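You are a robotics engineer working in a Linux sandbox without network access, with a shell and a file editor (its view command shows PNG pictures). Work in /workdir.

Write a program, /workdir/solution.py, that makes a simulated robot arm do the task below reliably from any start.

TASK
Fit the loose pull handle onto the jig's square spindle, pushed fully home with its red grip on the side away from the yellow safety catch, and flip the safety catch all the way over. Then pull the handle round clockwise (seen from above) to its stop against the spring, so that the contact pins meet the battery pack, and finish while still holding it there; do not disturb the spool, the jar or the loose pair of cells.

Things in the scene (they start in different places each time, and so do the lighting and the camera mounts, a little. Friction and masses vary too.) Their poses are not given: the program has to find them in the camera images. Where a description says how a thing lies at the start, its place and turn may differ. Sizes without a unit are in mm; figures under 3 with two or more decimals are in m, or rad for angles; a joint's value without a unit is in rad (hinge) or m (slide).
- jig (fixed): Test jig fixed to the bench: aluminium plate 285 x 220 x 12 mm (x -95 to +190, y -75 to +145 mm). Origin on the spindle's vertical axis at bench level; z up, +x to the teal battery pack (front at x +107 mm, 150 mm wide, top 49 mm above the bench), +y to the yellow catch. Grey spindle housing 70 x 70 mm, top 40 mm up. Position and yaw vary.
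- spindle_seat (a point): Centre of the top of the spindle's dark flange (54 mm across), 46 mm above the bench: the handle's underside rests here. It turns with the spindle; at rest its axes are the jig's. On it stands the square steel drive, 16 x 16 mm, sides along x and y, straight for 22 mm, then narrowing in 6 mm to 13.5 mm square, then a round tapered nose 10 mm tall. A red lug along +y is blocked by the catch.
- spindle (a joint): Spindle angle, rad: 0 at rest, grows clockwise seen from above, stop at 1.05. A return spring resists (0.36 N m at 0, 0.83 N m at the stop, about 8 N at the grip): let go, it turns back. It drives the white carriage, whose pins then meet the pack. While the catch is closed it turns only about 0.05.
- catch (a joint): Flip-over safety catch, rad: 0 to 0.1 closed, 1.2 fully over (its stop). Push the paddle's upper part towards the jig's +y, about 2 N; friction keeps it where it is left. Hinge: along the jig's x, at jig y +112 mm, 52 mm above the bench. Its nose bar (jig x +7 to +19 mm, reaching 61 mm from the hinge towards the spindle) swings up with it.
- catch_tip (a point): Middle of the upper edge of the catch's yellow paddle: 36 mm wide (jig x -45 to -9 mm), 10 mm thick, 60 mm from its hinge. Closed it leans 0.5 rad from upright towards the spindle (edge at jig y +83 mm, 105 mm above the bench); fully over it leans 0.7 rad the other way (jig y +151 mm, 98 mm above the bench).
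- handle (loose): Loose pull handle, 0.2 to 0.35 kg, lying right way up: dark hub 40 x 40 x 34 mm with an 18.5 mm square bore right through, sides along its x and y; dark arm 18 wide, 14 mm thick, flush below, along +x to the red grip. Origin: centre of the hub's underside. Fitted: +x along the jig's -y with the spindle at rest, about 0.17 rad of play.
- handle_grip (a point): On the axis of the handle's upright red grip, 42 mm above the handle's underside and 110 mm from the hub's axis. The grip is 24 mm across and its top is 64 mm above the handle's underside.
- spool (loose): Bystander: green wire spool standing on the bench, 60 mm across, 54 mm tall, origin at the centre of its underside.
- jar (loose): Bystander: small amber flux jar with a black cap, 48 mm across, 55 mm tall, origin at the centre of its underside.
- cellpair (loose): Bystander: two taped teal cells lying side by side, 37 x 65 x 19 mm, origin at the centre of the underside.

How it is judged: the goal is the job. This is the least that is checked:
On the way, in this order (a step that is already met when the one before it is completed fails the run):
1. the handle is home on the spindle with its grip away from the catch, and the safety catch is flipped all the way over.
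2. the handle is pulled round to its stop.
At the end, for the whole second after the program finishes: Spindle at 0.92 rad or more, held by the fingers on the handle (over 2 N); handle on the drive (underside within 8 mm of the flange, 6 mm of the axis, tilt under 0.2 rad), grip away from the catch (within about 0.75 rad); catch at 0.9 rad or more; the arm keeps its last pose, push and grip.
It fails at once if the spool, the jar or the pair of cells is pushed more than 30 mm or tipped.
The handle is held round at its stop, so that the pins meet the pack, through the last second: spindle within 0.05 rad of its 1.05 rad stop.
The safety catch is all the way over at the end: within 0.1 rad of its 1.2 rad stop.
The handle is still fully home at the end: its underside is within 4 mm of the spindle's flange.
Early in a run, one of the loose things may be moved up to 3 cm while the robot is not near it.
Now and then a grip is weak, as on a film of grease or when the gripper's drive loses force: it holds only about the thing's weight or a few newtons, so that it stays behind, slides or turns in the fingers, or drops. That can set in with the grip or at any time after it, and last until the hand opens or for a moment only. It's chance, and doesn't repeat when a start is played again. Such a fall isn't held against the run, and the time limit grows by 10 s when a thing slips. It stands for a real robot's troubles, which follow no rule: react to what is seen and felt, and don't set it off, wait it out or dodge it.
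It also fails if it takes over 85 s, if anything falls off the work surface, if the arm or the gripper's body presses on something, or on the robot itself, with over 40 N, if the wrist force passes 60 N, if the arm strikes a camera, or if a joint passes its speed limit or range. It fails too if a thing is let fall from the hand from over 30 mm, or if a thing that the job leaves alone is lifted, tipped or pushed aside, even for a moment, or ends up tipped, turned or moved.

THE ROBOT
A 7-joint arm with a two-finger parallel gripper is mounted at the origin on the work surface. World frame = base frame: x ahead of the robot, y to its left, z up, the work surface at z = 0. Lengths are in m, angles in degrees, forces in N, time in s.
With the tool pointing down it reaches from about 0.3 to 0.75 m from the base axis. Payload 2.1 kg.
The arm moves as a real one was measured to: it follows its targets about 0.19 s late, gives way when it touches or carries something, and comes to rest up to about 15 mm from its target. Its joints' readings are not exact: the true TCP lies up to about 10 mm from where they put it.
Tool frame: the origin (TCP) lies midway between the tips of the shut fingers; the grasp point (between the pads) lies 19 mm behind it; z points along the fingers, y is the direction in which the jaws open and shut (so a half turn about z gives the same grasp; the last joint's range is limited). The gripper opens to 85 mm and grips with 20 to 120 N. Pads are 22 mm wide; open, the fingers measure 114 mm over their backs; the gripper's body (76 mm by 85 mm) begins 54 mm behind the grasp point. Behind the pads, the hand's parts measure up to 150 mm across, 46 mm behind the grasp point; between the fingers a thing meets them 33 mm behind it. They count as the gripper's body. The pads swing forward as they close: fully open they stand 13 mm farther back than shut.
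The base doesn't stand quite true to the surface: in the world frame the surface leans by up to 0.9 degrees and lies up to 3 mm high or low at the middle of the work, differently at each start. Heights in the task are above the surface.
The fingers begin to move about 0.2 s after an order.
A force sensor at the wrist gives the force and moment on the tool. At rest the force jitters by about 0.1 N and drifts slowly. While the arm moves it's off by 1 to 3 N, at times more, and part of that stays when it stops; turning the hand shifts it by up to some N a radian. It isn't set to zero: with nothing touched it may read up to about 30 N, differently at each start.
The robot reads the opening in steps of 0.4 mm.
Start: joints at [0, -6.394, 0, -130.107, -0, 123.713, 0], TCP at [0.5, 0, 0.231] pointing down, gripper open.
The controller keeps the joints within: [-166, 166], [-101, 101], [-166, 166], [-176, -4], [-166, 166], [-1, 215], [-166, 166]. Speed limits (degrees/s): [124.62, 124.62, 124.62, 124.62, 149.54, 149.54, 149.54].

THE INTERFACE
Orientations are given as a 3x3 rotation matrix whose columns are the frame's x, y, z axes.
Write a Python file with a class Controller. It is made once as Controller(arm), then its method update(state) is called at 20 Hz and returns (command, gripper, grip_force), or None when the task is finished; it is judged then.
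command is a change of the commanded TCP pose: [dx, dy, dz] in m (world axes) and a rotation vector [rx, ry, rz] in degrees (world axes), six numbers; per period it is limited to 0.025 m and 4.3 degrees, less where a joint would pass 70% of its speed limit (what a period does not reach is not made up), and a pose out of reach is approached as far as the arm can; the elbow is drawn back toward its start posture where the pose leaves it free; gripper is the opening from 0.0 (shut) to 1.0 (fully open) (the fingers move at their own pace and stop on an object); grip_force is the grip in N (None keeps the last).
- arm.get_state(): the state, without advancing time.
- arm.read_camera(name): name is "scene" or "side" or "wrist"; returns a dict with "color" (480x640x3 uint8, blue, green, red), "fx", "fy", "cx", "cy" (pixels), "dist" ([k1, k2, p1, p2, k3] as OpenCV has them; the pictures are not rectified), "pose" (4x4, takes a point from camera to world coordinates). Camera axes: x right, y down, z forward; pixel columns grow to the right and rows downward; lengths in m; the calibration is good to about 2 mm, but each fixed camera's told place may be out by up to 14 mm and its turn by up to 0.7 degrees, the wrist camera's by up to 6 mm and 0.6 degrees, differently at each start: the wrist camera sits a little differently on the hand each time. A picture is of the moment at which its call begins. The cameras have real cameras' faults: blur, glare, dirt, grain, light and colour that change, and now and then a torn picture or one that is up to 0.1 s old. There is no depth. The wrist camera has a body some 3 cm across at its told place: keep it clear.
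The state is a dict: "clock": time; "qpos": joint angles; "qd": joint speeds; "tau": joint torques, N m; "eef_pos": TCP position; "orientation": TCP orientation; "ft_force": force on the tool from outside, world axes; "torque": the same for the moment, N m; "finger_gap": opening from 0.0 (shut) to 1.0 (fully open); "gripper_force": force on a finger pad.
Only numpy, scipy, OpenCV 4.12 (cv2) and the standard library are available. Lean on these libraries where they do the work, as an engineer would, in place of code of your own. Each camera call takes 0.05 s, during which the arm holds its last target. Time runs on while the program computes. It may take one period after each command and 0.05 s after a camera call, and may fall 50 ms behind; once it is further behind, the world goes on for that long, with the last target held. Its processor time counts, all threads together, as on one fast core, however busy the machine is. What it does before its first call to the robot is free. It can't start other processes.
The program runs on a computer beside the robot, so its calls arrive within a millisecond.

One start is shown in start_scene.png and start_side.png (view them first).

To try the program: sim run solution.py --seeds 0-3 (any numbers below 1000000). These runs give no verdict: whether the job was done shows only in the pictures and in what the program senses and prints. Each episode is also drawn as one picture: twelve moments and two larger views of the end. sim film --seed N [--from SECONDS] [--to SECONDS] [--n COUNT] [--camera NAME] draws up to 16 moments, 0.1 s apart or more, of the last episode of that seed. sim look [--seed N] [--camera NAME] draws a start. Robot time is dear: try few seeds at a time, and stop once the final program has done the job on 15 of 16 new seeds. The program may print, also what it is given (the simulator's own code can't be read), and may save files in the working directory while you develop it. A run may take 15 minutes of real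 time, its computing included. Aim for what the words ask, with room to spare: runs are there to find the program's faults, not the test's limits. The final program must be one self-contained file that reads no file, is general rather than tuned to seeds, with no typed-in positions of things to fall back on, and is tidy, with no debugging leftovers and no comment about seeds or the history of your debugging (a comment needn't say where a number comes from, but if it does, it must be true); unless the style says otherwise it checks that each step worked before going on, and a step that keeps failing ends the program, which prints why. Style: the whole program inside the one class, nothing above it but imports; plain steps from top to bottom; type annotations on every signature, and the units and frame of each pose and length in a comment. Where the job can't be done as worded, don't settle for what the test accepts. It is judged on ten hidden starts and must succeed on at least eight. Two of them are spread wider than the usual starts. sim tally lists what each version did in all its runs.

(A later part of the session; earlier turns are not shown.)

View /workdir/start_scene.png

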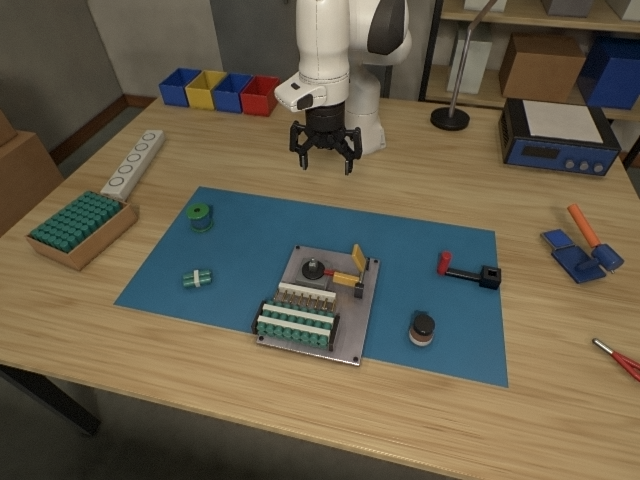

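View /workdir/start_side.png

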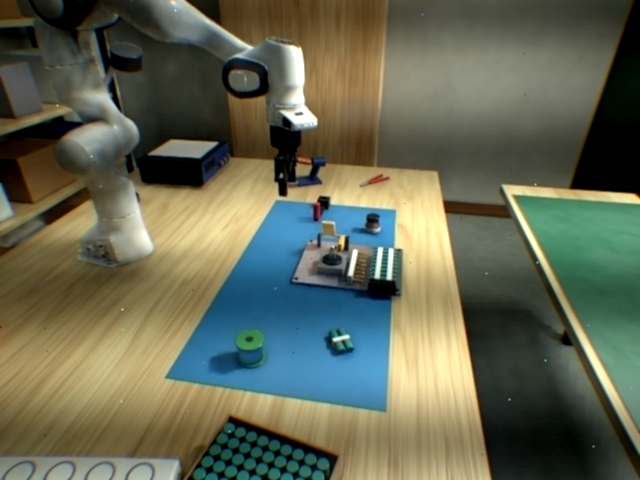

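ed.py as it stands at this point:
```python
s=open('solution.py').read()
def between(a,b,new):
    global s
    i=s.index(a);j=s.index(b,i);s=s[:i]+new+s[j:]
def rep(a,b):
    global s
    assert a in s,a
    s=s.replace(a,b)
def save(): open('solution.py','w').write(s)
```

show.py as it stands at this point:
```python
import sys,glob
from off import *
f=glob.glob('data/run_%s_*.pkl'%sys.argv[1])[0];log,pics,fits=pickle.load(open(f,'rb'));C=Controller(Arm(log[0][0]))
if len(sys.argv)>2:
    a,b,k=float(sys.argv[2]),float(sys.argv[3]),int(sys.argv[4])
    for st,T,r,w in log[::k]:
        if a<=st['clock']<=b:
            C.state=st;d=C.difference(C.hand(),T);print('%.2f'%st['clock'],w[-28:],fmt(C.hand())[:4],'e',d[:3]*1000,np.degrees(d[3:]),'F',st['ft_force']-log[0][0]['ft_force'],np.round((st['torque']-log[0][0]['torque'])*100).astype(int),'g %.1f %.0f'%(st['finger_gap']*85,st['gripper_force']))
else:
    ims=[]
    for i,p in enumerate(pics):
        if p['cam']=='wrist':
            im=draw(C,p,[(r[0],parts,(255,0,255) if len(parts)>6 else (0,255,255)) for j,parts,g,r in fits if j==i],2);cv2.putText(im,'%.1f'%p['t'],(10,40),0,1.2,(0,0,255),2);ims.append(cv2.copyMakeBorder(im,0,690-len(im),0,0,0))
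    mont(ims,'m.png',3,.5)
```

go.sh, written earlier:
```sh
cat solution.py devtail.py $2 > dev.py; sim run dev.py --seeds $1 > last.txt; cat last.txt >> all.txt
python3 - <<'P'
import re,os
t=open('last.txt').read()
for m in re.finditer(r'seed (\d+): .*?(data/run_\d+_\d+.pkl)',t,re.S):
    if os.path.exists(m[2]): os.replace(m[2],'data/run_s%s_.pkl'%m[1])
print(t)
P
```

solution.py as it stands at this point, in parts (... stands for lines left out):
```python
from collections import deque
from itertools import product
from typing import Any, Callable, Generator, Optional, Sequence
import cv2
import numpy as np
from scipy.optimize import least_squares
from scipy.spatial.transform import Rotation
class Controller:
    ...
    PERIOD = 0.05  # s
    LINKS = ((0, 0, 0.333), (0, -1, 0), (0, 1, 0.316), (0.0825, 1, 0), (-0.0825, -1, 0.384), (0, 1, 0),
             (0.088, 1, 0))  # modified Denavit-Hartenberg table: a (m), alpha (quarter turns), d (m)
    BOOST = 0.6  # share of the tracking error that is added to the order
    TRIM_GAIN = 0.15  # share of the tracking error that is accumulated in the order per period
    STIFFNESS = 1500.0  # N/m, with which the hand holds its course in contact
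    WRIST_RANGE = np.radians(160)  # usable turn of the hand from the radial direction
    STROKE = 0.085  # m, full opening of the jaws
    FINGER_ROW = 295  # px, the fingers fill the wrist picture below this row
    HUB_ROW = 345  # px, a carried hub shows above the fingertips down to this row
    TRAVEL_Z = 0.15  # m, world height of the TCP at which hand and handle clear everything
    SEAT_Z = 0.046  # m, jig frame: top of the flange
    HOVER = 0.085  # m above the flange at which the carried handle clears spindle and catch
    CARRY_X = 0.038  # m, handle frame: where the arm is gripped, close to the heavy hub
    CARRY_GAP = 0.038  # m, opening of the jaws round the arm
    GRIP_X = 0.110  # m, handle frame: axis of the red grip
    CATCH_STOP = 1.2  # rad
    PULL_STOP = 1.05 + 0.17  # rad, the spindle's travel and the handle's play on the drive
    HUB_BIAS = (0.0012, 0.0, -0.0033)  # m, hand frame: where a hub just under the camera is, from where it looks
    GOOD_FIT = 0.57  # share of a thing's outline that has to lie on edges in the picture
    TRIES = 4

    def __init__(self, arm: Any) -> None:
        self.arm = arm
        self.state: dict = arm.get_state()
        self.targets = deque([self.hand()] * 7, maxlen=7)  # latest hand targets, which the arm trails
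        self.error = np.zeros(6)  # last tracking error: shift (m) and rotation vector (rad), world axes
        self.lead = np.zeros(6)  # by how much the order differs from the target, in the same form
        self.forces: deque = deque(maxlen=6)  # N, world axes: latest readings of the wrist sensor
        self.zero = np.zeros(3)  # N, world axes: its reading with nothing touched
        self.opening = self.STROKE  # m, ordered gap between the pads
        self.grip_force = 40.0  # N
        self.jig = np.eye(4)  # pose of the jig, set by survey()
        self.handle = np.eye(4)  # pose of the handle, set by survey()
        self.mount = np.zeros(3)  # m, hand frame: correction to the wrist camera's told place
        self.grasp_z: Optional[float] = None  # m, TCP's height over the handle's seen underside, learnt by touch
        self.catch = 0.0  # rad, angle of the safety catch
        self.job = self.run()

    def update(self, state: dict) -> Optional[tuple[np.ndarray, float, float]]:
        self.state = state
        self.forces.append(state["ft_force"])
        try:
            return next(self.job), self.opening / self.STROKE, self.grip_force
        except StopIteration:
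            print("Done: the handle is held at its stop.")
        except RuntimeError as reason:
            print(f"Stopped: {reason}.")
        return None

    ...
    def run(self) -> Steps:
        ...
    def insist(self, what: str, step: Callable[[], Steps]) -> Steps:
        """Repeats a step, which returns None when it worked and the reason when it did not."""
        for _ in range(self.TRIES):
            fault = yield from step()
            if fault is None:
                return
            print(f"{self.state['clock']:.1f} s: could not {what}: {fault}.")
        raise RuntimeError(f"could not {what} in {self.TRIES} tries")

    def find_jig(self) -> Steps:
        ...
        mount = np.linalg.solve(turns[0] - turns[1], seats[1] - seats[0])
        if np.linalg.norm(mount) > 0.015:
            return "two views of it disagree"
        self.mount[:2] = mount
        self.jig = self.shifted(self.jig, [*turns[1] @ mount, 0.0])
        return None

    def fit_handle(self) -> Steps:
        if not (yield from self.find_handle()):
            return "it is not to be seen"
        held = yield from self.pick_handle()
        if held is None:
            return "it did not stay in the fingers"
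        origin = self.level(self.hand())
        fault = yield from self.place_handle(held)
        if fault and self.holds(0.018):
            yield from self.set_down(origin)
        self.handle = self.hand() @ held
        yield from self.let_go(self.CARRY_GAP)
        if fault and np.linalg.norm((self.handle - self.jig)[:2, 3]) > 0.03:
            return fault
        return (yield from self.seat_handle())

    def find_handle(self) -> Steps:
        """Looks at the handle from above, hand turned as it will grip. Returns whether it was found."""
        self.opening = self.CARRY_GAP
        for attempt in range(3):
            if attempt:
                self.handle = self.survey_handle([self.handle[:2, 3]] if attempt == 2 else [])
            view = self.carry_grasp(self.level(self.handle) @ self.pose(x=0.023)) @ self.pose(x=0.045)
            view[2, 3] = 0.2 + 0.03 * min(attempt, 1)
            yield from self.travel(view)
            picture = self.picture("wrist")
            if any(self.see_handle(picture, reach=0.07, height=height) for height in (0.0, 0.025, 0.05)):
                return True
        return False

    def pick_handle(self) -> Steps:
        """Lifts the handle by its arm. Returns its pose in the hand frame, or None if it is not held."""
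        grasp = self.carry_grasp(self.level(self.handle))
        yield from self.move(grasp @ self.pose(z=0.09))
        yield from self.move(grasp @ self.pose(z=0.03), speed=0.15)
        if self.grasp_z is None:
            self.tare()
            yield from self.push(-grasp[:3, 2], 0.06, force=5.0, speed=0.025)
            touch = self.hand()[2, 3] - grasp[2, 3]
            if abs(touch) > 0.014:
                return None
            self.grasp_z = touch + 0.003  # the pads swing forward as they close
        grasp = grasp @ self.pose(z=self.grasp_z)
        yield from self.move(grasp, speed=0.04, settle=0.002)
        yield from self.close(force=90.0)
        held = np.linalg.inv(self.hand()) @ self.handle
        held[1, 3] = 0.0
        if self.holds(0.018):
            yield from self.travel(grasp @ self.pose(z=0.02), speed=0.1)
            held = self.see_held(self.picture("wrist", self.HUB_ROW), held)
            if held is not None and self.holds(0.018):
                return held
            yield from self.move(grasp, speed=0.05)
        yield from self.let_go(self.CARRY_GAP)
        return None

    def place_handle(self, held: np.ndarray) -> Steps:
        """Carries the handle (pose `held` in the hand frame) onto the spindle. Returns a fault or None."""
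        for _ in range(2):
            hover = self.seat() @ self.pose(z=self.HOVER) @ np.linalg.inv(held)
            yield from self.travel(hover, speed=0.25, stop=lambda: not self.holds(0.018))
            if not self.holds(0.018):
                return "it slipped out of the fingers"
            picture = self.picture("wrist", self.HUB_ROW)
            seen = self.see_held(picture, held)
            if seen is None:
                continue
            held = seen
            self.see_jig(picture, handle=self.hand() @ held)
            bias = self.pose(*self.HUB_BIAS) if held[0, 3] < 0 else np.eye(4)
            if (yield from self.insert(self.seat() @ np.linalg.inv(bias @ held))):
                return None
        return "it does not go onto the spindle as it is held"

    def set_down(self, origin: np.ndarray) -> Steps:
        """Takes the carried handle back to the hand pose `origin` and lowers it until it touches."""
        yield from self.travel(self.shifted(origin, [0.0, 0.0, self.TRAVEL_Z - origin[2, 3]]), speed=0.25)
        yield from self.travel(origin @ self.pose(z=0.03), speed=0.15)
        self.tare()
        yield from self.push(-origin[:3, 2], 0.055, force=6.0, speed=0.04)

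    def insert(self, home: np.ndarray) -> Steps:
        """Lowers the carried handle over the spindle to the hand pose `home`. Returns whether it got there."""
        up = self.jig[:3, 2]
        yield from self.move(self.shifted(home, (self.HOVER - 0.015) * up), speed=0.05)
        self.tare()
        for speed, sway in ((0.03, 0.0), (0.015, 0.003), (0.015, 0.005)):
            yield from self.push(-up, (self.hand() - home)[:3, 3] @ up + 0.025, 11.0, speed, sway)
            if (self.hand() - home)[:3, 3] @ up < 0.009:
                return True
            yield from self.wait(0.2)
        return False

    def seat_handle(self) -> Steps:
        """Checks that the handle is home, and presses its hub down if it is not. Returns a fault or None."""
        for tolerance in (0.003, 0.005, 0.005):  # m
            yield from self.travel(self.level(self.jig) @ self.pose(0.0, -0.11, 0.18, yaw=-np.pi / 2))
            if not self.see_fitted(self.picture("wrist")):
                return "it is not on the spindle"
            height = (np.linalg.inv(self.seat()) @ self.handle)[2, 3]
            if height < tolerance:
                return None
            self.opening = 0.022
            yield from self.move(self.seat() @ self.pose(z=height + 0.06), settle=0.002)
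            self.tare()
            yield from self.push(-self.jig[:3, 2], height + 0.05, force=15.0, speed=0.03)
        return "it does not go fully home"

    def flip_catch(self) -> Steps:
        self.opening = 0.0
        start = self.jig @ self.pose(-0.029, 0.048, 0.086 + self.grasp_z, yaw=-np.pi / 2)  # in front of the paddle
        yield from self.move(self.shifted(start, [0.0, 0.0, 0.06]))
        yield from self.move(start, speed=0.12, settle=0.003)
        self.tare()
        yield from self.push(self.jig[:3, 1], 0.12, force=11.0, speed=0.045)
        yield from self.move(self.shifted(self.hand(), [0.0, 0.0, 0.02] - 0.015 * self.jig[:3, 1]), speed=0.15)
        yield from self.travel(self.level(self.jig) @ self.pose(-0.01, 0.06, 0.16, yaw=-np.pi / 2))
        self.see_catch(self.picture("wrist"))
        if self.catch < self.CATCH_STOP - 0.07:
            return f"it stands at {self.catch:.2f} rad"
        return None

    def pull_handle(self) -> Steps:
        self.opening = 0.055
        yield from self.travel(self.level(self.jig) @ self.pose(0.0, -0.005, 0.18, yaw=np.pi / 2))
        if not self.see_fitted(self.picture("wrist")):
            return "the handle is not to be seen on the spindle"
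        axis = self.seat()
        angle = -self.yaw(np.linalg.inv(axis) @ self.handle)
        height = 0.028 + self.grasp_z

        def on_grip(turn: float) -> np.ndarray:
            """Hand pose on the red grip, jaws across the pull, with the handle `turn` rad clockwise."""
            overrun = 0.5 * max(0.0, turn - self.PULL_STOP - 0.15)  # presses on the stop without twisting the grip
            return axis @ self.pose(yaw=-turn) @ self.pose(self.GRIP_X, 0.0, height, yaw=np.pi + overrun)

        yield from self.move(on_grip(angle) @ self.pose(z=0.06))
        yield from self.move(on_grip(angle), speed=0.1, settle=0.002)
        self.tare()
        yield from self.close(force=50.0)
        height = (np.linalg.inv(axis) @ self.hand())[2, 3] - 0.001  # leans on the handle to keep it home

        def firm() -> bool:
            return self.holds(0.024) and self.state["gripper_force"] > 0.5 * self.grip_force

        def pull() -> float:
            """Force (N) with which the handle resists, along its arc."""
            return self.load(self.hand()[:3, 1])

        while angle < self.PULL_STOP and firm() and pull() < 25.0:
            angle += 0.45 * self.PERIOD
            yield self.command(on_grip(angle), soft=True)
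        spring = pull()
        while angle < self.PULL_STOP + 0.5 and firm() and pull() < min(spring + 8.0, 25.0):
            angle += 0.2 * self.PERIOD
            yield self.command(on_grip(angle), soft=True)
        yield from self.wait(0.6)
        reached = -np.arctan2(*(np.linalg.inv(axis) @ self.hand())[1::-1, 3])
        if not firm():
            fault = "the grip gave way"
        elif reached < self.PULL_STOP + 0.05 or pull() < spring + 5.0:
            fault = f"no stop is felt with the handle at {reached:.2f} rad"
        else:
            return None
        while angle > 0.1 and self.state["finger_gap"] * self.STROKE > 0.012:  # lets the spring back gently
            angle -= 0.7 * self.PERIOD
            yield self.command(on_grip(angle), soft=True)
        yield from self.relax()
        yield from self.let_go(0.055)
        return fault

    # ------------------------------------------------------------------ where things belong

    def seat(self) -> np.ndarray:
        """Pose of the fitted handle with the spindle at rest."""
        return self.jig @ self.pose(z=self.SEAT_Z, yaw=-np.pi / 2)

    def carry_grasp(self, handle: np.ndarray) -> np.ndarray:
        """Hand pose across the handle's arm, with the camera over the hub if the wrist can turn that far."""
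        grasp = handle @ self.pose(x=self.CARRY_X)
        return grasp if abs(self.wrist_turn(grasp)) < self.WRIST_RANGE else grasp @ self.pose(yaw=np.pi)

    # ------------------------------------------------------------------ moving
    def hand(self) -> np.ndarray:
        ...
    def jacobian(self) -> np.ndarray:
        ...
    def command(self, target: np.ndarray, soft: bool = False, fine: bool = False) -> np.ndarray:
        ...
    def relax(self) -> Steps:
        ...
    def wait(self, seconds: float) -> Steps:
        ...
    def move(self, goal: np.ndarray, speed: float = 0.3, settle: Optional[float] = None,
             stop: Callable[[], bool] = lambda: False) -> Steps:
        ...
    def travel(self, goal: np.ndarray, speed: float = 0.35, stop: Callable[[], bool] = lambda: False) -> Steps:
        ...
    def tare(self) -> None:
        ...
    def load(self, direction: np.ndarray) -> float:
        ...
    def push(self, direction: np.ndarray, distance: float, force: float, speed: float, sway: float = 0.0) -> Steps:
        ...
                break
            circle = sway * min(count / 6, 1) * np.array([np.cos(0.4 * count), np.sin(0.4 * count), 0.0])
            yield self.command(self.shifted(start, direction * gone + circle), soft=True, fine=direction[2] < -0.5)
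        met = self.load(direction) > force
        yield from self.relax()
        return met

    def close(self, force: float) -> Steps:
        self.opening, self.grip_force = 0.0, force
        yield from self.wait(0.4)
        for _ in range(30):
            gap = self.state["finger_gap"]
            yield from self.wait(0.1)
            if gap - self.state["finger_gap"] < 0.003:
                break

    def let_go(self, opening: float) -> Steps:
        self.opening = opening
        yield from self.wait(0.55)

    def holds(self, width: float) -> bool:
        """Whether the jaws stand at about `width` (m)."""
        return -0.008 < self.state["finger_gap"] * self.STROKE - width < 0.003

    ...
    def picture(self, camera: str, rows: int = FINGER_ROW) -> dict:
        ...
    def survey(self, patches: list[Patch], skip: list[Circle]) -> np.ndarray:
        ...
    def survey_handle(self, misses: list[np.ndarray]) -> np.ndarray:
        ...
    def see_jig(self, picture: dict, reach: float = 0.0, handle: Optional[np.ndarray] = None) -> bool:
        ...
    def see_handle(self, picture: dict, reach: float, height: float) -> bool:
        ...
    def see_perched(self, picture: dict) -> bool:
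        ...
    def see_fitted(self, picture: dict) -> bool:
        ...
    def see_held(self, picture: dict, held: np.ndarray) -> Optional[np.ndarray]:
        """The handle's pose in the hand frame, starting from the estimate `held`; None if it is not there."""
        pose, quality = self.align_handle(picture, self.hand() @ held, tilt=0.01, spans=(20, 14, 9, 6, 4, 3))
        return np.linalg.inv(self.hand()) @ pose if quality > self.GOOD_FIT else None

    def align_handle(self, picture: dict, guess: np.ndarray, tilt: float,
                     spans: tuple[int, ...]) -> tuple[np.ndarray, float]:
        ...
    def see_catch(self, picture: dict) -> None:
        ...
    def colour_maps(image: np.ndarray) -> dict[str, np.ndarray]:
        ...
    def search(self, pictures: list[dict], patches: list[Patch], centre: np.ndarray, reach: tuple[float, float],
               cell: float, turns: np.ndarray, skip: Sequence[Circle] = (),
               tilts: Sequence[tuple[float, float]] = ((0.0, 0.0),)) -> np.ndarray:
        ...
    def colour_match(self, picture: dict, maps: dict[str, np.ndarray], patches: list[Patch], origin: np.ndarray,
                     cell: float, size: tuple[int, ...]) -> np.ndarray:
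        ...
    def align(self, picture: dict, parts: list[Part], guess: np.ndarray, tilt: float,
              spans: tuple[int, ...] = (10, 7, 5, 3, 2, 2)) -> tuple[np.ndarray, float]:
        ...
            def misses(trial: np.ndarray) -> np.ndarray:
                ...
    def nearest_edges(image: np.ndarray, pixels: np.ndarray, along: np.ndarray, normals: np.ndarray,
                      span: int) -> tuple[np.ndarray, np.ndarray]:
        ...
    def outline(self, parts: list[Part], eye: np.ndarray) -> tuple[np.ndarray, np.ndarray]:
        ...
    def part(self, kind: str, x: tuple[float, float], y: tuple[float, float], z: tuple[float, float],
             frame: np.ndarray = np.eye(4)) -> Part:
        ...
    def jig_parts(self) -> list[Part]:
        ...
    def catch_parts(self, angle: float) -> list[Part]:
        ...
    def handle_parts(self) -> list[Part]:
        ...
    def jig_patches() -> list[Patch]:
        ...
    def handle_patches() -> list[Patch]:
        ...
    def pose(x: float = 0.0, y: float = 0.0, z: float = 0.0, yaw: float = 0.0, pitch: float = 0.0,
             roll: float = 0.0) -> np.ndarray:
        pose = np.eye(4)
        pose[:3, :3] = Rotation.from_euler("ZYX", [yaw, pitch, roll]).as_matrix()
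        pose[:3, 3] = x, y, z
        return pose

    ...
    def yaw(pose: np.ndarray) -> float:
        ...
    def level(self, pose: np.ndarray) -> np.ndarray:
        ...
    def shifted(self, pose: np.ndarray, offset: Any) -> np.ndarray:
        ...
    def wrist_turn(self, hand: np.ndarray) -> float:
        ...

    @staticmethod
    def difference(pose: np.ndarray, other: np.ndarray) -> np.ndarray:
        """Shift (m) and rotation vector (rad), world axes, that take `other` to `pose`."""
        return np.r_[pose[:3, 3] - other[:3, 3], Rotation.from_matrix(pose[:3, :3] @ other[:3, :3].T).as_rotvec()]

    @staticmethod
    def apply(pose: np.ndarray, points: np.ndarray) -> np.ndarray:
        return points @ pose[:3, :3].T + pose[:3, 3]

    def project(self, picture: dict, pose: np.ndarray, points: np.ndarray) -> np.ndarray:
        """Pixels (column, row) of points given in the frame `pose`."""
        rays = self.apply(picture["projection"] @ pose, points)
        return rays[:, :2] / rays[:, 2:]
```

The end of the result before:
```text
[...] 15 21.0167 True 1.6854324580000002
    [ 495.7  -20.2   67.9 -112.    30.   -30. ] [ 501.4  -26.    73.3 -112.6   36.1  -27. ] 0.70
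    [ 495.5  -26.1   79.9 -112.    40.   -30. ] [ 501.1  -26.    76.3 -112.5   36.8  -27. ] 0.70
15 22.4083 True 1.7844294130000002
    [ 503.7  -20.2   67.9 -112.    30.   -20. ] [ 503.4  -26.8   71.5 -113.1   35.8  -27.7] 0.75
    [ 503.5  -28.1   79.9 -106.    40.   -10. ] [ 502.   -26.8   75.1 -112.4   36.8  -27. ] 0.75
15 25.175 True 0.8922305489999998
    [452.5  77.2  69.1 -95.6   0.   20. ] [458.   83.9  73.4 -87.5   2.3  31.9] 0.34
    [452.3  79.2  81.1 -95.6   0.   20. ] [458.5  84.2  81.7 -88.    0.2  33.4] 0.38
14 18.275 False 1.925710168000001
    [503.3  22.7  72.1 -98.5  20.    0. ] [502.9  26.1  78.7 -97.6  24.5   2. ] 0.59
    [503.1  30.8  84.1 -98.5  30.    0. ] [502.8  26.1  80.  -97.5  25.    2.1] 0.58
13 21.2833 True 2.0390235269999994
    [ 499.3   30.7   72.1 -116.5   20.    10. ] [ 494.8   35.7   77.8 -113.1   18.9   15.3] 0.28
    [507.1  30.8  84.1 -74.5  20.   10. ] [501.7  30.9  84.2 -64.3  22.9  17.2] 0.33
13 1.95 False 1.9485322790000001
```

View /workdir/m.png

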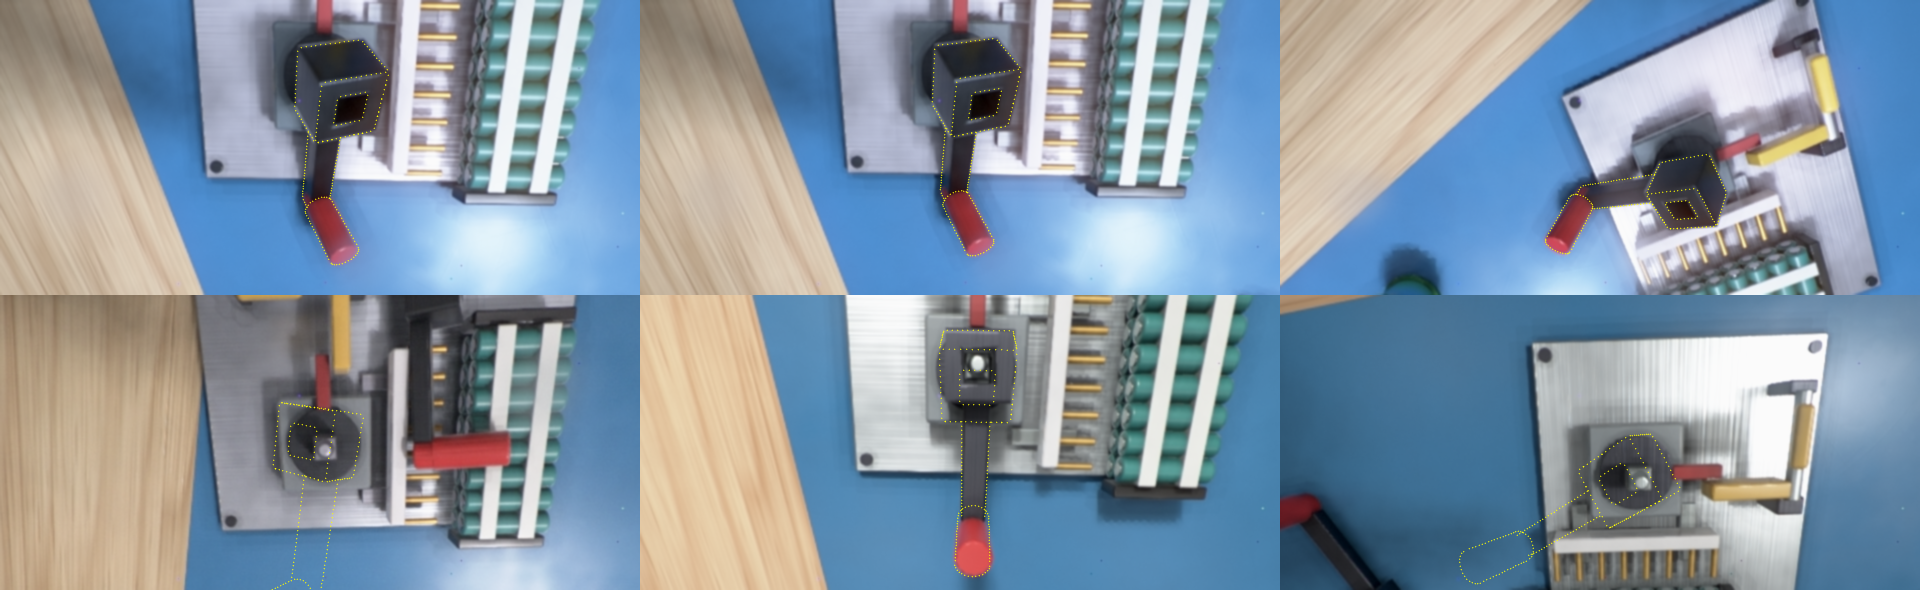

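```bash
cd /workdir && cat > e4.py <<'P'
from ed import *
rep('''for height in (0.0, 0.025, 0.05)):
                return True
''','''for height in (0.0, 0.025, 0.05)):
                return True
            if self.at_spindle(self.handle) and self.see_perched(picture):
                return True
''')
rep('''        if fault and np.linalg.norm((self.handle - self.jig)[:2, 3]) > 0.03:
''','''        if not self.at_spindle(self.handle):
''')
rep('''        if not self.at_spindle(self.handle):
            return fault
''','''        if fault and not self.at_spindle(self.handle):
            return fault
''')
rep('''    def carry_grasp(''','''    def at_spindle(self, handle: np.ndarray) -> bool:
        """Whether the hub of a handle at this pose is over the spindle's housing."""
        return np.linalg.norm((handle - self.jig)[:2, 3]) < 0.05

    def carry_grasp(''')
rep('''        grasp = self.carry_grasp(self.level(self.handle))
''','''        leans = self.handle[2, 2] < np.cos(0.07)
        grasp = self.carry_grasp(self.handle if leans else self.level(self.handle))
''')
rep('''        origin = self.level(self.hand())
''','')
rep('self.set_down(origin)','self.set_down()')
between('    def set_down','    def insert','''    def set_down(self) -> Steps:
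        """Takes the carried handle back to where it first lay and lowers it until it touches."""
        yield from self.travel(self.first_grasp @ self.pose(z=self.TRAVEL_Z), speed=0.25)
        yield from self.travel(self.first_grasp @ self.pose(z=0.05), speed=0.15)
        self.tare()
        yield from self.push(-self.first_grasp[:3, 2], 0.06, force=6.0, speed=0.04)

''')
rep('''as they close
''','''as they close
            self.first_grasp = grasp
''')
rep('''        self.catch = 0.0  #''','''        self.first_grasp = np.eye(4)  # pose of the hand on the handle where that first lay
        self.catch = 0.0  #''')
save()
P
python3 e4.py
sed 's/COND/w.endswith("insert\/push") and z<.046+.027/' drop_t.py > d3.py
cat > d4.py <<'P'

Dev=Controller
class Controller(Dev):
    n=0;m=0
    def see_held(s,p,h):
        s.n+=1
        return None if s.n in(2,3) else super().see_held(p,h)
    def see_fitted(s,p):
        r=super().see_fitted(p);s.m+=1
        if s.m==1: s.handle=s.shifted(s.handle,[0,0,.006])
        return r
P
sh go.sh 15 d2.py; sh go.sh 16 d3.py; sh go.sh 17 d4.py
```

```text
seed 15: ran (40.15 s, 1.35 s of it while the program computed)
  peaks (forces smoothed over 0.04 s; joint_speed as a share of its limit): {'wrist_N': 15.35, 'joint_speed': 0.61}
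  printed:
    data/run_19_14077.pkl
      search [498. -16. -20.]
      search [564. 182. 100.]
      2.2 jig [500.2 -30.3   2.3 -16.1  -0.7   0.3] q 0.80 
      4.5 jig [494.7 -23.7   5.4 -16.1  -1.1  -0.2] q 0.80 
      8.7 handle [566.9 195.1   9.9  90.6  -0.7  -1.3] q 0.78 
      14.2 handle [568.3 198.5  30.2  90.6  -0.2  -0.8] q 0.74 [-35.1   0.1  -1.6   0.   -0.2  -0.7]
    DROP 17.9417 0.019344024270341247 0.13253587610568177
      WEAK 18.2 fit_handle/place_handle/travel 0 18.0
      21.1 jig [500.8 -24.8   3.9 -16.   -1.1  -0.1] q 0.79 
      21.1 handle [496.4 -18.6  47.7 -99.    0.4  -0.4] q 0.37 
    21.1 s: could not fit the handle: it is not on the spindle.
      22.5 handle [491.3  -6.4   5.4 -98.5   0.3  -0.2] q 0.40 
      22.5 handle [491.9  -9.7  25.5 -98.2  -0.1  -0.4] q 0.35 
      22.5 handle [ 497.5   -6.4   51.6 -100.4    0.2   -0.5] q 0.37 
      22.5 handle [ 501.1  -26.2   74.5 -111.7   36.5  -28.2] q 0.70 
      22.5 handle [ 501.1  -26.1   76.5 -111.7   36.9  -28. ] q 0.70 
      28.6 handle [ 508.1  -44.2   91.9 -111.1   37.2  -27.6] q 0.78 [-35.1   0.3   3.3   0.5   0.1  -0.6]
      31.1 handle [ 486.7  -26.9  133.5 -106.7   -0.5    1.7] q 0.75 [-35.7   0.4   3.4  -0.1   0.1  -0.3]
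      31.1 jig [500.8 -22.9   5.9 -16.1  -1.1  -0.4] q 0.79 
      38.7 jig [500.8 -24.8   3.9 -16.   -1.2  -0.3] q 0.87 
      38.7 handle [ 498.9  -22.6   50.  -106.    -0.5    0.3] q 0.76 
seed 15 drawn, picture: /workdir/pics/film_23_15.png
1 run

seed 16: ran (30.02 s, 0.22 s of it while the program computed)
  peaks (forces smoothed over 0.04 s; joint_speed as a share of its limit): {'wrist_N': 11.61, 'joint_speed': 0.57}
  printed:
    data/run_19_16509.pkl
      search [ 582. -100.  -10.]
      search [ 558. -334.   90.]
      2.6 jig [ 578.3 -124.4    9.    -5.7   -0.7   -0.2] q 0.76 
      5.2 jig [ 572.9 -128.    12.    -5.7   -0.9   -0.9] q 0.79 
      8.8 handle [ 535.8 -375.7   14.7   89.9    0.3   -0. ] q 0.79 
      15.2 handle [ 533.8 -372.    39.3   89.8    1.1    0.5] q 0.91 [-35.9  -0.2   5.2  -0.    1.4   0.4]
      19.7 handle [ 571.2 -123.4  141.6  -97.    -1.5    0.6] q 0.85 [-36.3  -0.4   5.3  -0.4   1.1   0.1]
      19.7 jig [ 574.2 -122.9   12.6   -5.6   -1.5   -1.3] q 0.85 
    DROP 21.9667 0.00412623404780291 0.07171720139144308
      WEAK 22.2 fit_handle/place_handle/insert/push 0 18.0
      WEAK 23.8 fit_handle/place_handle/insert/push 2 0.0
      WEAK 25.3 fit_handle/place_handle/insert/push 3 0.0
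      28.6 jig [ 574.2 -124.2   10.7   -5.6   -1.5   -1.3] q 0.84 
      28.6 handle [ 573.1 -122.2   57.6 -105.6   -0.1    0.8] q 0.77 
seed 16 drawn, picture: /workdir/pics/film_24_16.png
1 run

seed 17: ran (66.82 s, 0.72 s of it while the program computed)
  peaks (forces smoothed over 0.04 s; joint_speed as a share of its limit): {'wrist_N': 18.51, 'joint_speed': 0.62}
  printed:
    data/run_20_18689.pkl
      search [660. -70.   0.]
      search [450. 284. -50.]
      2.7 jig [652.8 -79.3   8.7  -5.4  -0.9   0.2] q 0.81 
      5.3 jig [655.7 -77.2   9.9  -5.5  -1.5   0.1] q 0.84 
      7.3 handle [448.  262.5  11.3 -49.2  -0.4   0.9] q 0.81 
      13.1 handle [447.6 264.1  37.3 -49.1  -3.2   0.9] q 0.71 [-40.   -1.1   3.5   0.1  -3.1   0.9]
    25.3 s: could not fit the handle: it does not go onto the spindle as it is held.
      27.1 handle [449.5 262.6  10.  -49.1   0.    1. ] q 0.82 
      31.5 handle [449.4 265.5  35.2 -47.9  -3.1   0.7] q 0.62 [-41.2  -1.5   2.8   1.1  -3.    0.4]
      35.2 handle [659.7 -67.6 141.2 -96.5   3.2   2.6] q 0.75 [-43.7  -0.9   5.3   0.4  -1.1   1.6]
      35.2 jig [655.1 -77.6  10.4  -5.2  -1.5   0. ] q 0.90 
      41.3 jig [656.3 -80.1   9.1  -5.3  -1.8   0.1] q 0.91 
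      41.3 handle [655.2 -79.2  55.7 -96.4   0.1   0.9] q 0.83 
      46.5 jig [656.2 -80.    9.1  -5.2  -1.8   0.1] q 0.90 
      46.5 handle [655.8 -79.6  55.7 -96.   -0.3   0.7] q 0.81 
      57.0 jig [656.3 -79.9  10.4  -5.4  -1.5  -0.1] q 0.88 
      57.0 handle [655.8 -80.5  57.8 -95.8  -0.7   0.2] q 0.75 
    Done: the handle is held at its stop.
seed 17 drawn, picture: /workdir/pics/film_25_17.png
1 run
```

```bash
cd /workdir && python3 show.py s17; grep -h 'q 0\.[0-9]* \[' all.txt | sed 's/.*q \(0\.[0-9]*\).*/\1/' | sort | tr '\n' ' '
```

View /workdir/m.png

```text
0.62 0.66 0.71 0.71 0.72 0.74 0.74 0.75 0.75 0.76 0.76 0.76 0.77 0.77 0.78 0.78 0.78 0.79 0.79 0.80 0.80 0.80 0.80 0.80 0.80 0.82 0.82 0.83 0.84 0.84 0.84 0.84 0.84 0.85 0.86 0.91
```

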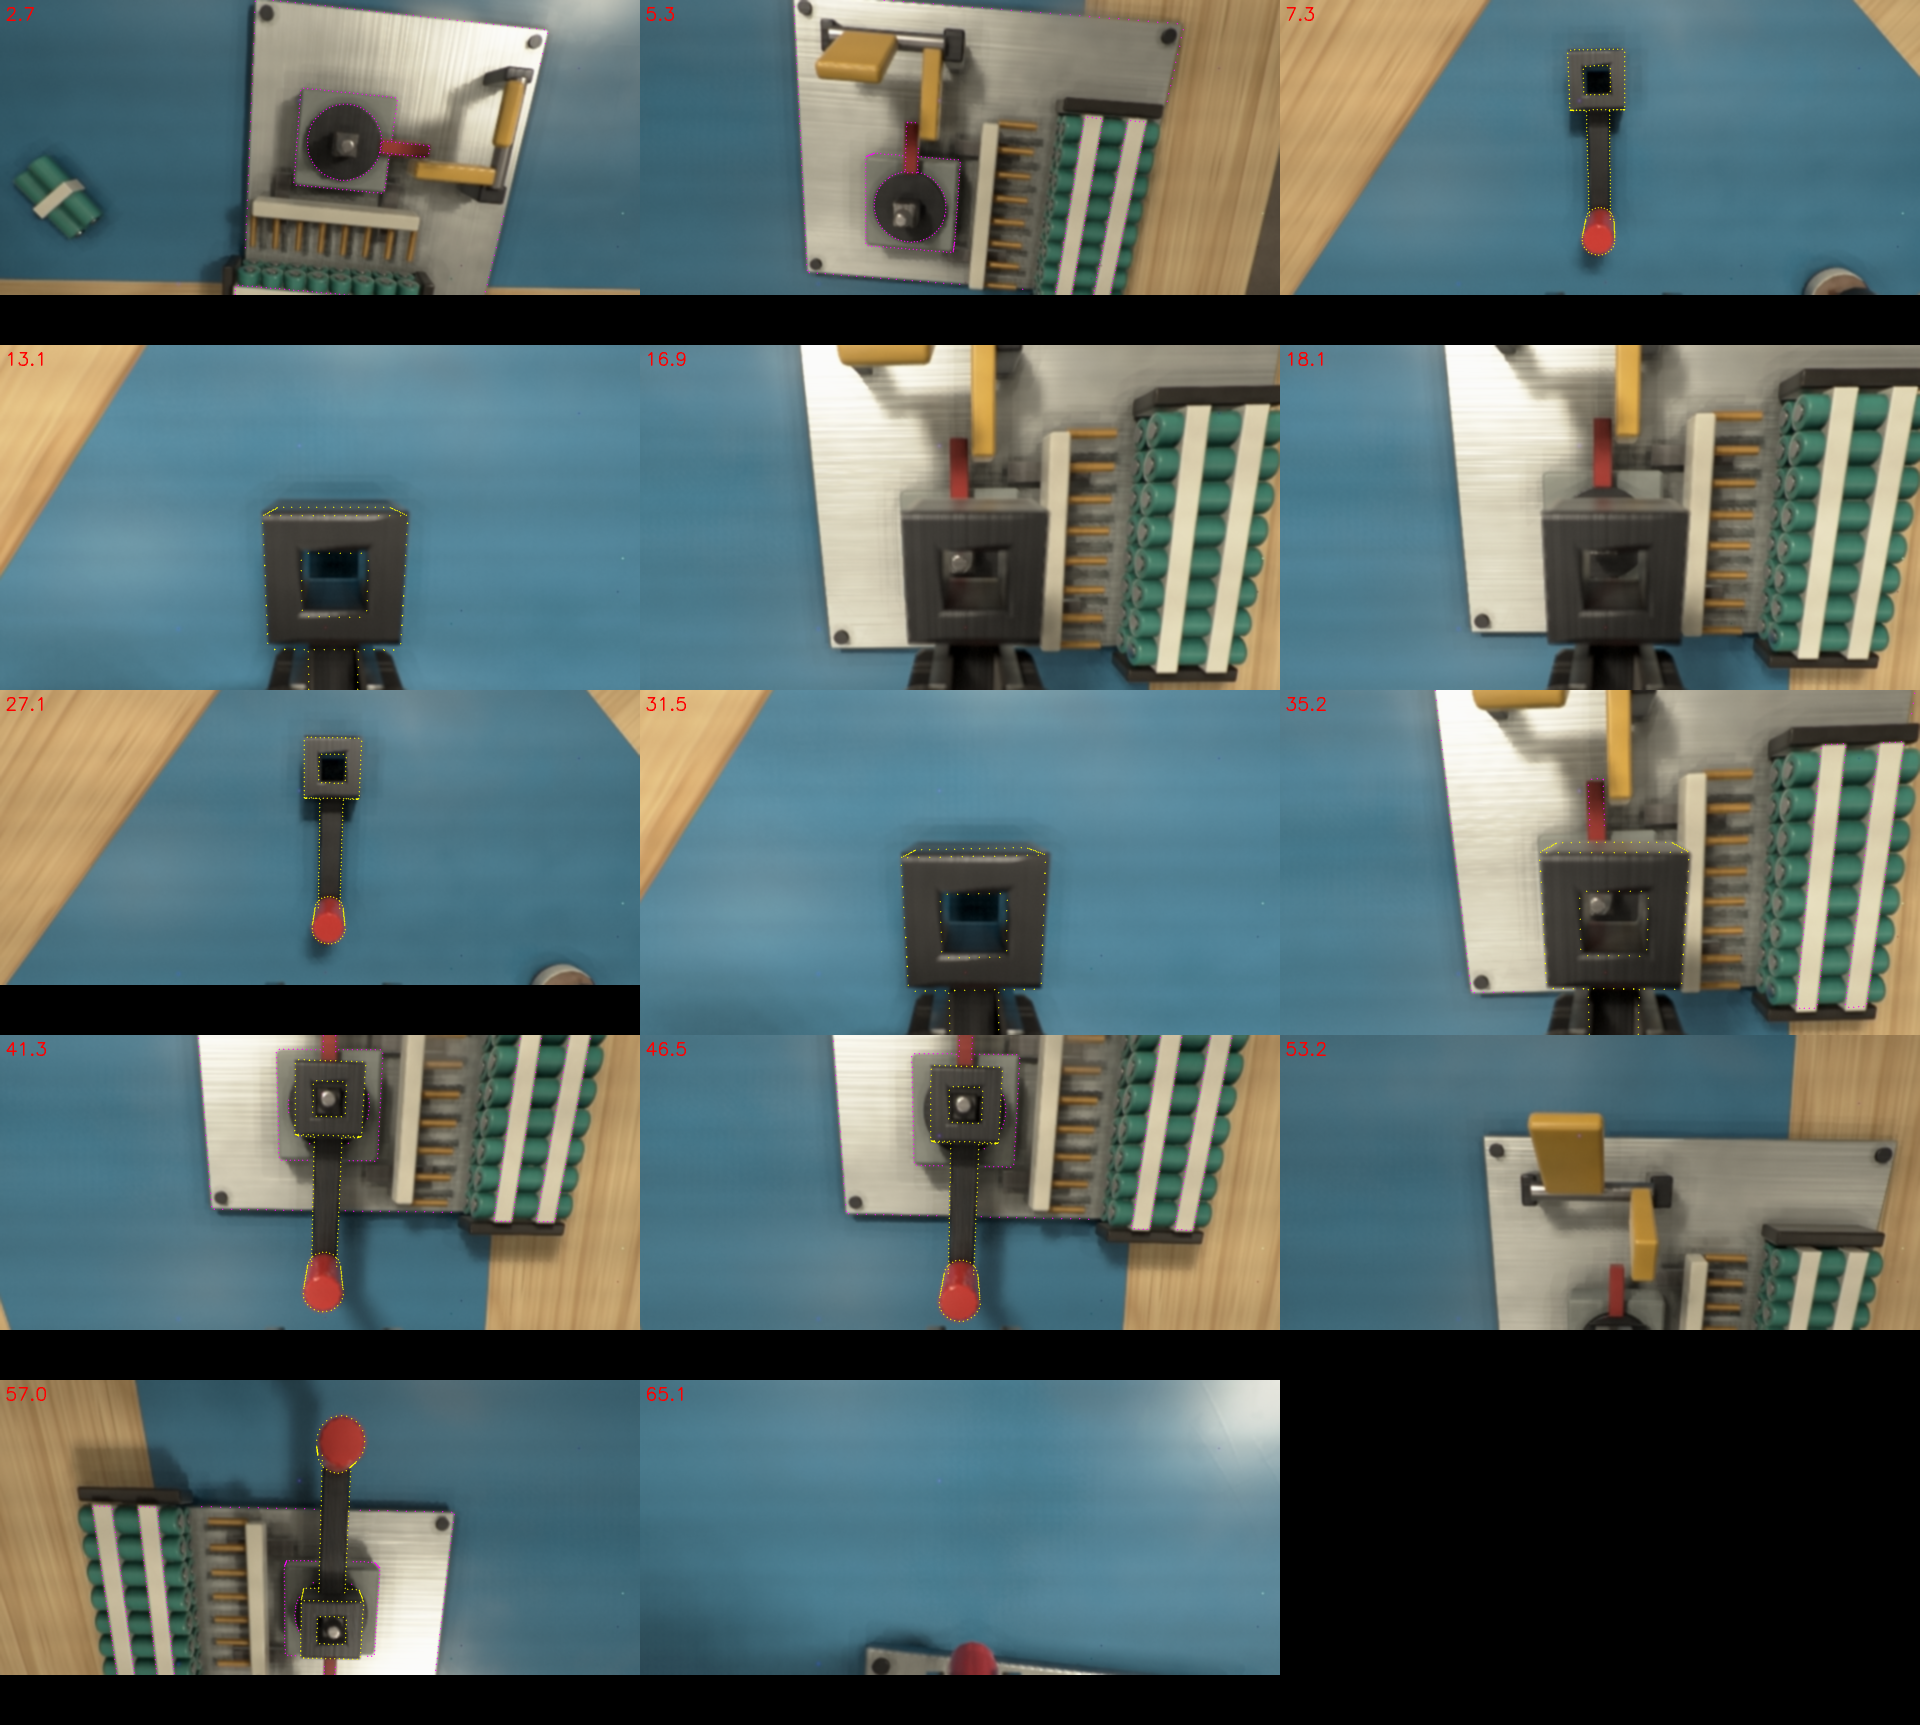

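```bash
cd /workdir && cat > e5.py <<'P'
from ed import *
rep('''    TRIES = 4
''','''    HELD_FIT = 0.5  # the same for the handle in the fingers, which is too near to be sharp
    TRIES = 4
''')
rep('@ pose if quality > self.GOOD_FIT else None','@ pose if quality > self.HELD_FIT else None')
rep('''                return True
            yield from self.wait(0.2)
''','''                return True
            if not self.holds(0.018):
                break
            yield from self.wait(0.2)
''')
s=__import__('ed').s
import ed
ed.s=ed.s.replace('self.holds(0.018)','self.holds(self.ARM_WIDTH)').replace('self.holds(0.024)','self.holds(self.GRIP_WIDTH)')
rep('''    GRIP_X = ''','''    ARM_WIDTH = 0.018  # m
    GRIP_WIDTH = 0.024  # m
    GRIP_X = ''')
rep('''        if (yield from''' if 0 else '''            if height < tolerance:
''','''            if height < tolerance:
                self.report(f"the handle is home, {height * 1000:.1f} mm above the flange")
''')
rep('''{self.catch:.2f} rad"
''','''{self.catch:.2f} rad"
        self.report(f"the catch is over, at {self.catch:.2f} rad")
''')
rep('''        else:
            return None
        while angle > 0.1''','''        else:
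            self.report(f"the handle is at its stop, {reached:.2f} rad round and pulled with {pull():.0f} N")
            return None
        while angle > 0.1''')
rep('''print(f"{self.state['clock']:.1f} s: could not {what}: {fault}.")''','''self.report(f"could not {what}: {fault}")''')
rep('''print("Done: the handle is held at its stop.")''','''self.report("done")''')
rep('''print(f"Stopped: {reason}.")
        return None
''','''self.report(f"stopped: {reason}")
        return None

    def report(self, news: str) -> None:
        print(f"{self.state['clock']:.1f} s: {news}.")
''')
rep('''    def fit_handle(self) -> Steps:
''','''    def fit_handle(self) -> Steps:
        """Brings the handle from wherever it lies home on the spindle. Returns a fault or None."""
''')
rep('''    def flip_catch(self) -> Steps:
''','''    def flip_catch(self) -> Steps:
        """Pushes the paddle over with shut fingers and looks at its angle. Returns a fault or None."""
''')
rep('''    def pull_handle(self) -> Steps:
''','''    def pull_handle(self) -> Steps:
        """Pulls the red grip round until the force rises at the stop, and stays there. Returns a fault or None."""
''')
rep('''        height = 0.028 + self.grasp_z
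''','''        height = 0.028 + self.grasp_z  # m, of the TCP above the flange
''')
rep('''    def close(self, force: float) -> Steps:
''','''    def close(self, force: float) -> Steps:
        """Shuts the jaws with `force` (N) and waits until they stand still."""
''')
rep('''    def let_go(self, opening: float) -> Steps:
''','''    def let_go(self, opening: float) -> Steps:
        """Opens the jaws to `opening` (m)."""
''')
rep('''roll: float = 0.0) -> np.ndarray:
''','''roll: float = 0.0) -> np.ndarray:
        """Pose from a shift (m) and turns (rad) about z, then the new y, then the new x."""
''')
rep('''    def apply(pose: np.ndarray, points: np.ndarray) -> np.ndarray:
''','''    def apply(pose: np.ndarray, points: np.ndarray) -> np.ndarray:
        """Points (m) given in the frame `pose`, in that frame's parent."""
''')
rep('# m, hand frame: where a hub just under the camera is, from where it looks','# m, hand frame: from where a carried hub is seen to where it is')
save()
P
python3 e5.py; awk 'length>120{print FILENAME": "FNR}' solution.py; python3 -m pyflakes solution.py 2>&1 | head; sed -n 44,300p solution.py
```

```text
    PULL_STOP = 1.05 + 0.17  # rad, the spindle's travel and the handle's play on the drive
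    HUB_BIAS = (0.0012, 0.0, -0.0033)  # m, hand frame: from where a carried hub is seen to where it is
    GOOD_FIT = 0.57  # share of a thing's outline that has to lie on edges in the picture
    HELD_FIT = 0.5  # the same for the handle in the fingers, which is too near to be sharp
    TRIES = 4

    def __init__(self, arm: Any) -> None:
        self.arm = arm
        self.state: dict = arm.get_state()
        self.targets = deque([self.hand()] * 7, maxlen=7)  # latest hand targets, which the arm trails
        self.error = np.zeros(6)  # last tracking error: shift (m) and rotation vector (rad), world axes
        self.lead = np.zeros(6)  # by how much the order differs from the target, in the same form
        self.forces: deque = deque(maxlen=6)  # N, world axes: latest readings of the wrist sensor
        self.zero = np.zeros(3)  # N, world axes: its reading with nothing touched
        self.opening = self.STROKE  # m, ordered gap between the pads
        self.grip_force = 40.0  # N
        self.jig = np.eye(4)  # pose of the jig, set by survey()
        self.handle = np.eye(4)  # pose of the handle, set by survey()
        self.mount = np.zeros(3)  # m, hand frame: correction to the wrist camera's told place
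        self.grasp_z: Optional[float] = None  # m, TCP's height over the handle's seen underside, learnt by touch
        self.first_grasp = np.eye(4)  # pose of the hand on the handle where that first lay
        self.catch = 0.0  # rad, angle of the safety catch
        self.job = self.run()

    def update(self, state: dict) -> Optional[tuple[np.ndarray, float, float]]:
        self.state = state
        self.forces.append(state["ft_force"])
        try:
            return next(self.job), self.opening / self.STROKE, self.grip_force
        except StopIteration:
            self.report("done")
        except RuntimeError as reason:
            self.report(f"stopped: {reason}")
        return None

    def report(self, news: str) -> None:
        print(f"{self.state['clock']:.1f} s: {news}.")

    # ------------------------------------------------------------------ the job

    def run(self) -> Steps:
        yield from self.insist("find the jig", self.find_jig)
        yield from self.insist("fit the handle", self.fit_handle)
        yield from self.insist("flip the catch", self.flip_catch)
        yield from self.insist("pull the handle to its stop", self.pull_handle)

    def insist(self, what: str, step: Callable[[], Steps]) -> Steps:
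        """Repeats a step, which returns None when it worked and the reason when it did not."""
        for _ in range(self.TRIES):
            fault = yield from step()
            if fault is None:
                return
            self.report(f"could not {what}: {fault}")
        raise RuntimeError(f"could not {what} in {self.TRIES} tries")

    def find_jig(self) -> Steps:
        """Finds the jig, and the wrist camera's mounting error from how the jig seems to shift as the hand turns."""
        rough = self.jig = self.survey(self.jig_patches(), [])
        self.handle = self.survey_handle([])
        seats, turns = [], []
        for yaw, reach in ((0.0, 0.08), (-np.pi / 2, 0.02)):
            yield from self.travel(rough @ self.pose(0.04, -0.02, 0.2, yaw=yaw))
            if not self.see_jig(self.picture("wrist"), reach):
                return "the wrist camera does not confirm it"
            seats.append(self.seat()[:2, 3])
            turns.append(self.hand()[:2, :2])
        mount = np.linalg.solve(turns[0] - turns[1], seats[1] - seats[0])
        if np.linalg.norm(mount) > 0.015:
            return "two views of it disagree"
        self.mount[:2] = mount
        self.jig = self.shifted(self.jig, [*turns[1] @ mount, 0.0])
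        return None

    def fit_handle(self) -> Steps:
        """Brings the handle from wherever it lies home on the spindle. Returns a fault or None."""
        if not (yield from self.find_handle()):
            return "it is not to be seen"
        held = yield from self.pick_handle()
        if held is None:
            return "it did not stay in the fingers"
        fault = yield from self.place_handle(held)
        if fault and self.holds(self.ARM_WIDTH):
            yield from self.set_down()
        self.handle = self.hand() @ held
        yield from self.let_go(self.CARRY_GAP)
        if fault and not self.at_spindle(self.handle):
            return fault
        return (yield from self.seat_handle())

    def find_handle(self) -> Steps:
        """Looks at the handle from above, hand turned as it will grip. Returns whether it was found."""
        self.opening = self.CARRY_GAP
        for attempt in range(3):
            if attempt:
                self.handle = self.survey_handle([self.handle[:2, 3]] if attempt == 2 else [])
            view = self.carry_grasp(self.level(self.handle) @ self.pose(x=0.023)) @ self.pose(x=0.045)
            view[2, 3] = 0.2 + 0.03 * min(attempt, 1)
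            yield from self.travel(view)
            picture = self.picture("wrist")
            if any(self.see_handle(picture, reach=0.07, height=height) for height in (0.0, 0.025, 0.05)):
                return True
            if self.at_spindle(self.handle) and self.see_perched(picture):
                return True
        return False

    def pick_handle(self) -> Steps:
        """Lifts the handle by its arm. Returns its pose in the hand frame, or None if it is not held."""
        leans = self.handle[2, 2] < np.cos(0.07)
        grasp = self.carry_grasp(self.handle if leans else self.level(self.handle))
        yield from self.move(grasp @ self.pose(z=0.09))
        yield from self.move(grasp @ self.pose(z=0.03), speed=0.15)
        if self.grasp_z is None:
            self.tare()
            yield from self.push(-grasp[:3, 2], 0.06, force=5.0, speed=0.025)
            touch = self.hand()[2, 3] - grasp[2, 3]
            if abs(touch) > 0.014:
                return None
            self.grasp_z = touch + 0.003  # the pads swing forward as they close
            self.first_grasp = grasp
        grasp = grasp @ self.pose(z=self.grasp_z)
        yield from self.move(grasp, speed=0.04, settle=0.002)
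        yield from self.close(force=90.0)
        held = np.linalg.inv(self.hand()) @ self.handle
        held[1, 3] = 0.0
        if self.holds(self.ARM_WIDTH):
            yield from self.travel(grasp @ self.pose(z=0.02), speed=0.1)
            held = self.see_held(self.picture("wrist", self.HUB_ROW), held)
            if held is not None and self.holds(self.ARM_WIDTH):
                return held
            yield from self.move(grasp, speed=0.05)
        yield from self.let_go(self.CARRY_GAP)
        return None

    def place_handle(self, held: np.ndarray) -> Steps:
        """Carries the handle (pose `held` in the hand frame) onto the spindle. Returns a fault or None."""
        for _ in range(2):
            hover = self.seat() @ self.pose(z=self.HOVER) @ np.linalg.inv(held)
            yield from self.travel(hover, speed=0.25, stop=lambda: not self.holds(self.ARM_WIDTH))
            if not self.holds(self.ARM_WIDTH):
                return "it slipped out of the fingers"
            picture = self.picture("wrist", self.HUB_ROW)
            seen = self.see_held(picture, held)
            if seen is None:
                continue
            held = seen
            self.see_jig(picture, handle=self.hand() @ held)
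            bias = self.pose(*self.HUB_BIAS) if held[0, 3] < 0 else np.eye(4)
            if (yield from self.insert(self.seat() @ np.linalg.inv(bias @ held))):
                return None
        return "it does not go onto the spindle as it is held"

    def set_down(self) -> Steps:
        """Takes the carried handle back to where it first lay and lowers it until it touches."""
        yield from self.travel(self.first_grasp @ self.pose(z=self.TRAVEL_Z), speed=0.25)
        yield from self.travel(self.first_grasp @ self.pose(z=0.05), speed=0.15)
        self.tare()
        yield from self.push(-self.first_grasp[:3, 2], 0.06, force=6.0, speed=0.04)

    def insert(self, home: np.ndarray) -> Steps:
        """Lowers the carried handle over the spindle to the hand pose `home`. Returns whether it got there."""
        up = self.jig[:3, 2]
        yield from self.move(self.shifted(home, (self.HOVER - 0.015) * up), speed=0.05)
        self.tare()
        for speed, sway in ((0.03, 0.0), (0.015, 0.003), (0.015, 0.005)):
            yield from self.push(-up, (self.hand() - home)[:3, 3] @ up + 0.025, 11.0, speed, sway)
            if (self.hand() - home)[:3, 3] @ up < 0.009:
                return True
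            if not self.holds(self.ARM_WIDTH):
                break
            yield from self.wait(0.2)
        return False

    def seat_handle(self) -> Steps:
        """Checks that the handle is home, and presses its hub down if it is not. Returns a fault or None."""
        for tolerance in (0.003, 0.005, 0.005):  # m
            yield from self.travel(self.level(self.jig) @ self.pose(0.0, -0.11, 0.18, yaw=-np.pi / 2))
            if not self.see_fitted(self.picture("wrist")):
                return "it is not on the spindle"
            height = (np.linalg.inv(self.seat()) @ self.handle)[2, 3]
            if height < tolerance:
                self.report(f"the handle is home, {height * 1000:.1f} mm above the flange")
                return None
            self.opening = 0.022
            yield from self.move(self.seat() @ self.pose(z=height + 0.06), settle=0.002)
            self.tare()
            yield from self.push(-self.jig[:3, 2], height + 0.05, force=15.0, speed=0.03)
        return "it does not go fully home"

    def flip_catch(self) -> Steps:
        """Pushes the paddle over with shut fingers and looks at its angle. Returns a fault or None."""
        self.opening = 0.0
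        start = self.jig @ self.pose(-0.029, 0.048, 0.086 + self.grasp_z, yaw=-np.pi / 2)  # in front of the paddle
        yield from self.move(self.shifted(start, [0.0, 0.0, 0.06]))
        yield from self.move(start, speed=0.12, settle=0.003)
        self.tare()
        yield from self.push(self.jig[:3, 1], 0.12, force=11.0, speed=0.045)
        yield from self.move(self.shifted(self.hand(), [0.0, 0.0, 0.02] - 0.015 * self.jig[:3, 1]), speed=0.15)
        yield from self.travel(self.level(self.jig) @ self.pose(-0.01, 0.06, 0.16, yaw=-np.pi / 2))
        self.see_catch(self.picture("wrist"))
        if self.catch < self.CATCH_STOP - 0.07:
            return f"it stands at {self.catch:.2f} rad"
        self.report(f"the catch is over, at {self.catch:.2f} rad")
        return None

    def pull_handle(self) -> Steps:
        """Pulls the red grip round until the force rises at the stop, and stays there. Returns a fault or None."""
        self.opening = 0.055
        yield from self.travel(self.level(self.jig) @ self.pose(0.0, -0.005, 0.18, yaw=np.pi / 2))
        if not self.see_fitted(self.picture("wrist")):
            return "the handle is not to be seen on the spindle"
        axis = self.seat()
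        angle = -self.yaw(np.linalg.inv(axis) @ self.handle)
        height = 0.028 + self.grasp_z  # m, of the TCP above the flange

        def on_grip(turn: float) -> np.ndarray:
            """Hand pose on the red grip, jaws across the pull, with the handle `turn` rad clockwise."""
            overrun = 0.5 * max(0.0, turn - self.PULL_STOP - 0.15)  # presses on the stop without twisting the grip
            return axis @ self.pose(yaw=-turn) @ self.pose(self.GRIP_X, 0.0, height, yaw=np.pi + overrun)

        yield from self.move(on_grip(angle) @ self.pose(z=0.06))
        yield from self.move(on_grip(angle), speed=0.1, settle=0.002)
        self.tare()
        yield from self.close(force=50.0)
        height = (np.linalg.inv(axis) @ self.hand())[2, 3] - 0.001  # leans on the handle to keep it home

        def firm() -> bool:
            return self.holds(self.GRIP_WIDTH) and self.state["gripper_force"] > 0.5 * self.grip_force

        def pull() -> float:
            """Force (N) with which the handle resists, along its arc."""
            return self.load(self.hand()[:3, 1])

        while angle < self.PULL_STOP and firm() and pull() < 25.0:
            angle += 0.45 * self.PERIOD
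            yield self.command(on_grip(angle), soft=True)
        spring = pull()
        while angle < self.PULL_STOP + 0.5 and firm() and pull() < min(spring + 8.0, 25.0):
            angle += 0.2 * self.PERIOD
            yield self.command(on_grip(angle), soft=True)
        yield from self.wait(0.6)
        reached = -np.arctan2(*(np.linalg.inv(axis) @ self.hand())[1::-1, 3])
        if not firm():
            fault = "the grip gave way"
        elif reached < self.PULL_STOP + 0.05 or pull() < spring + 5.0:
            fault = f"no stop is felt with the handle at {reached:.2f} rad"
        else:
            self.report(f"the handle is at its stop, {reached:.2f} rad round and pulled with {pull():.0f} N")
            return None
        while angle > 0.1 and self.state["finger_gap"] * self.STROKE > 0.012:  # lets the spring back gently
            angle -= 0.7 * self.PERIOD
            yield self.command(on_grip(angle), soft=True)
        yield from self.relax()
        yield from self.let_go(0.055)
        return fault

    # ------------------------------------------------------------------ where things belong
```

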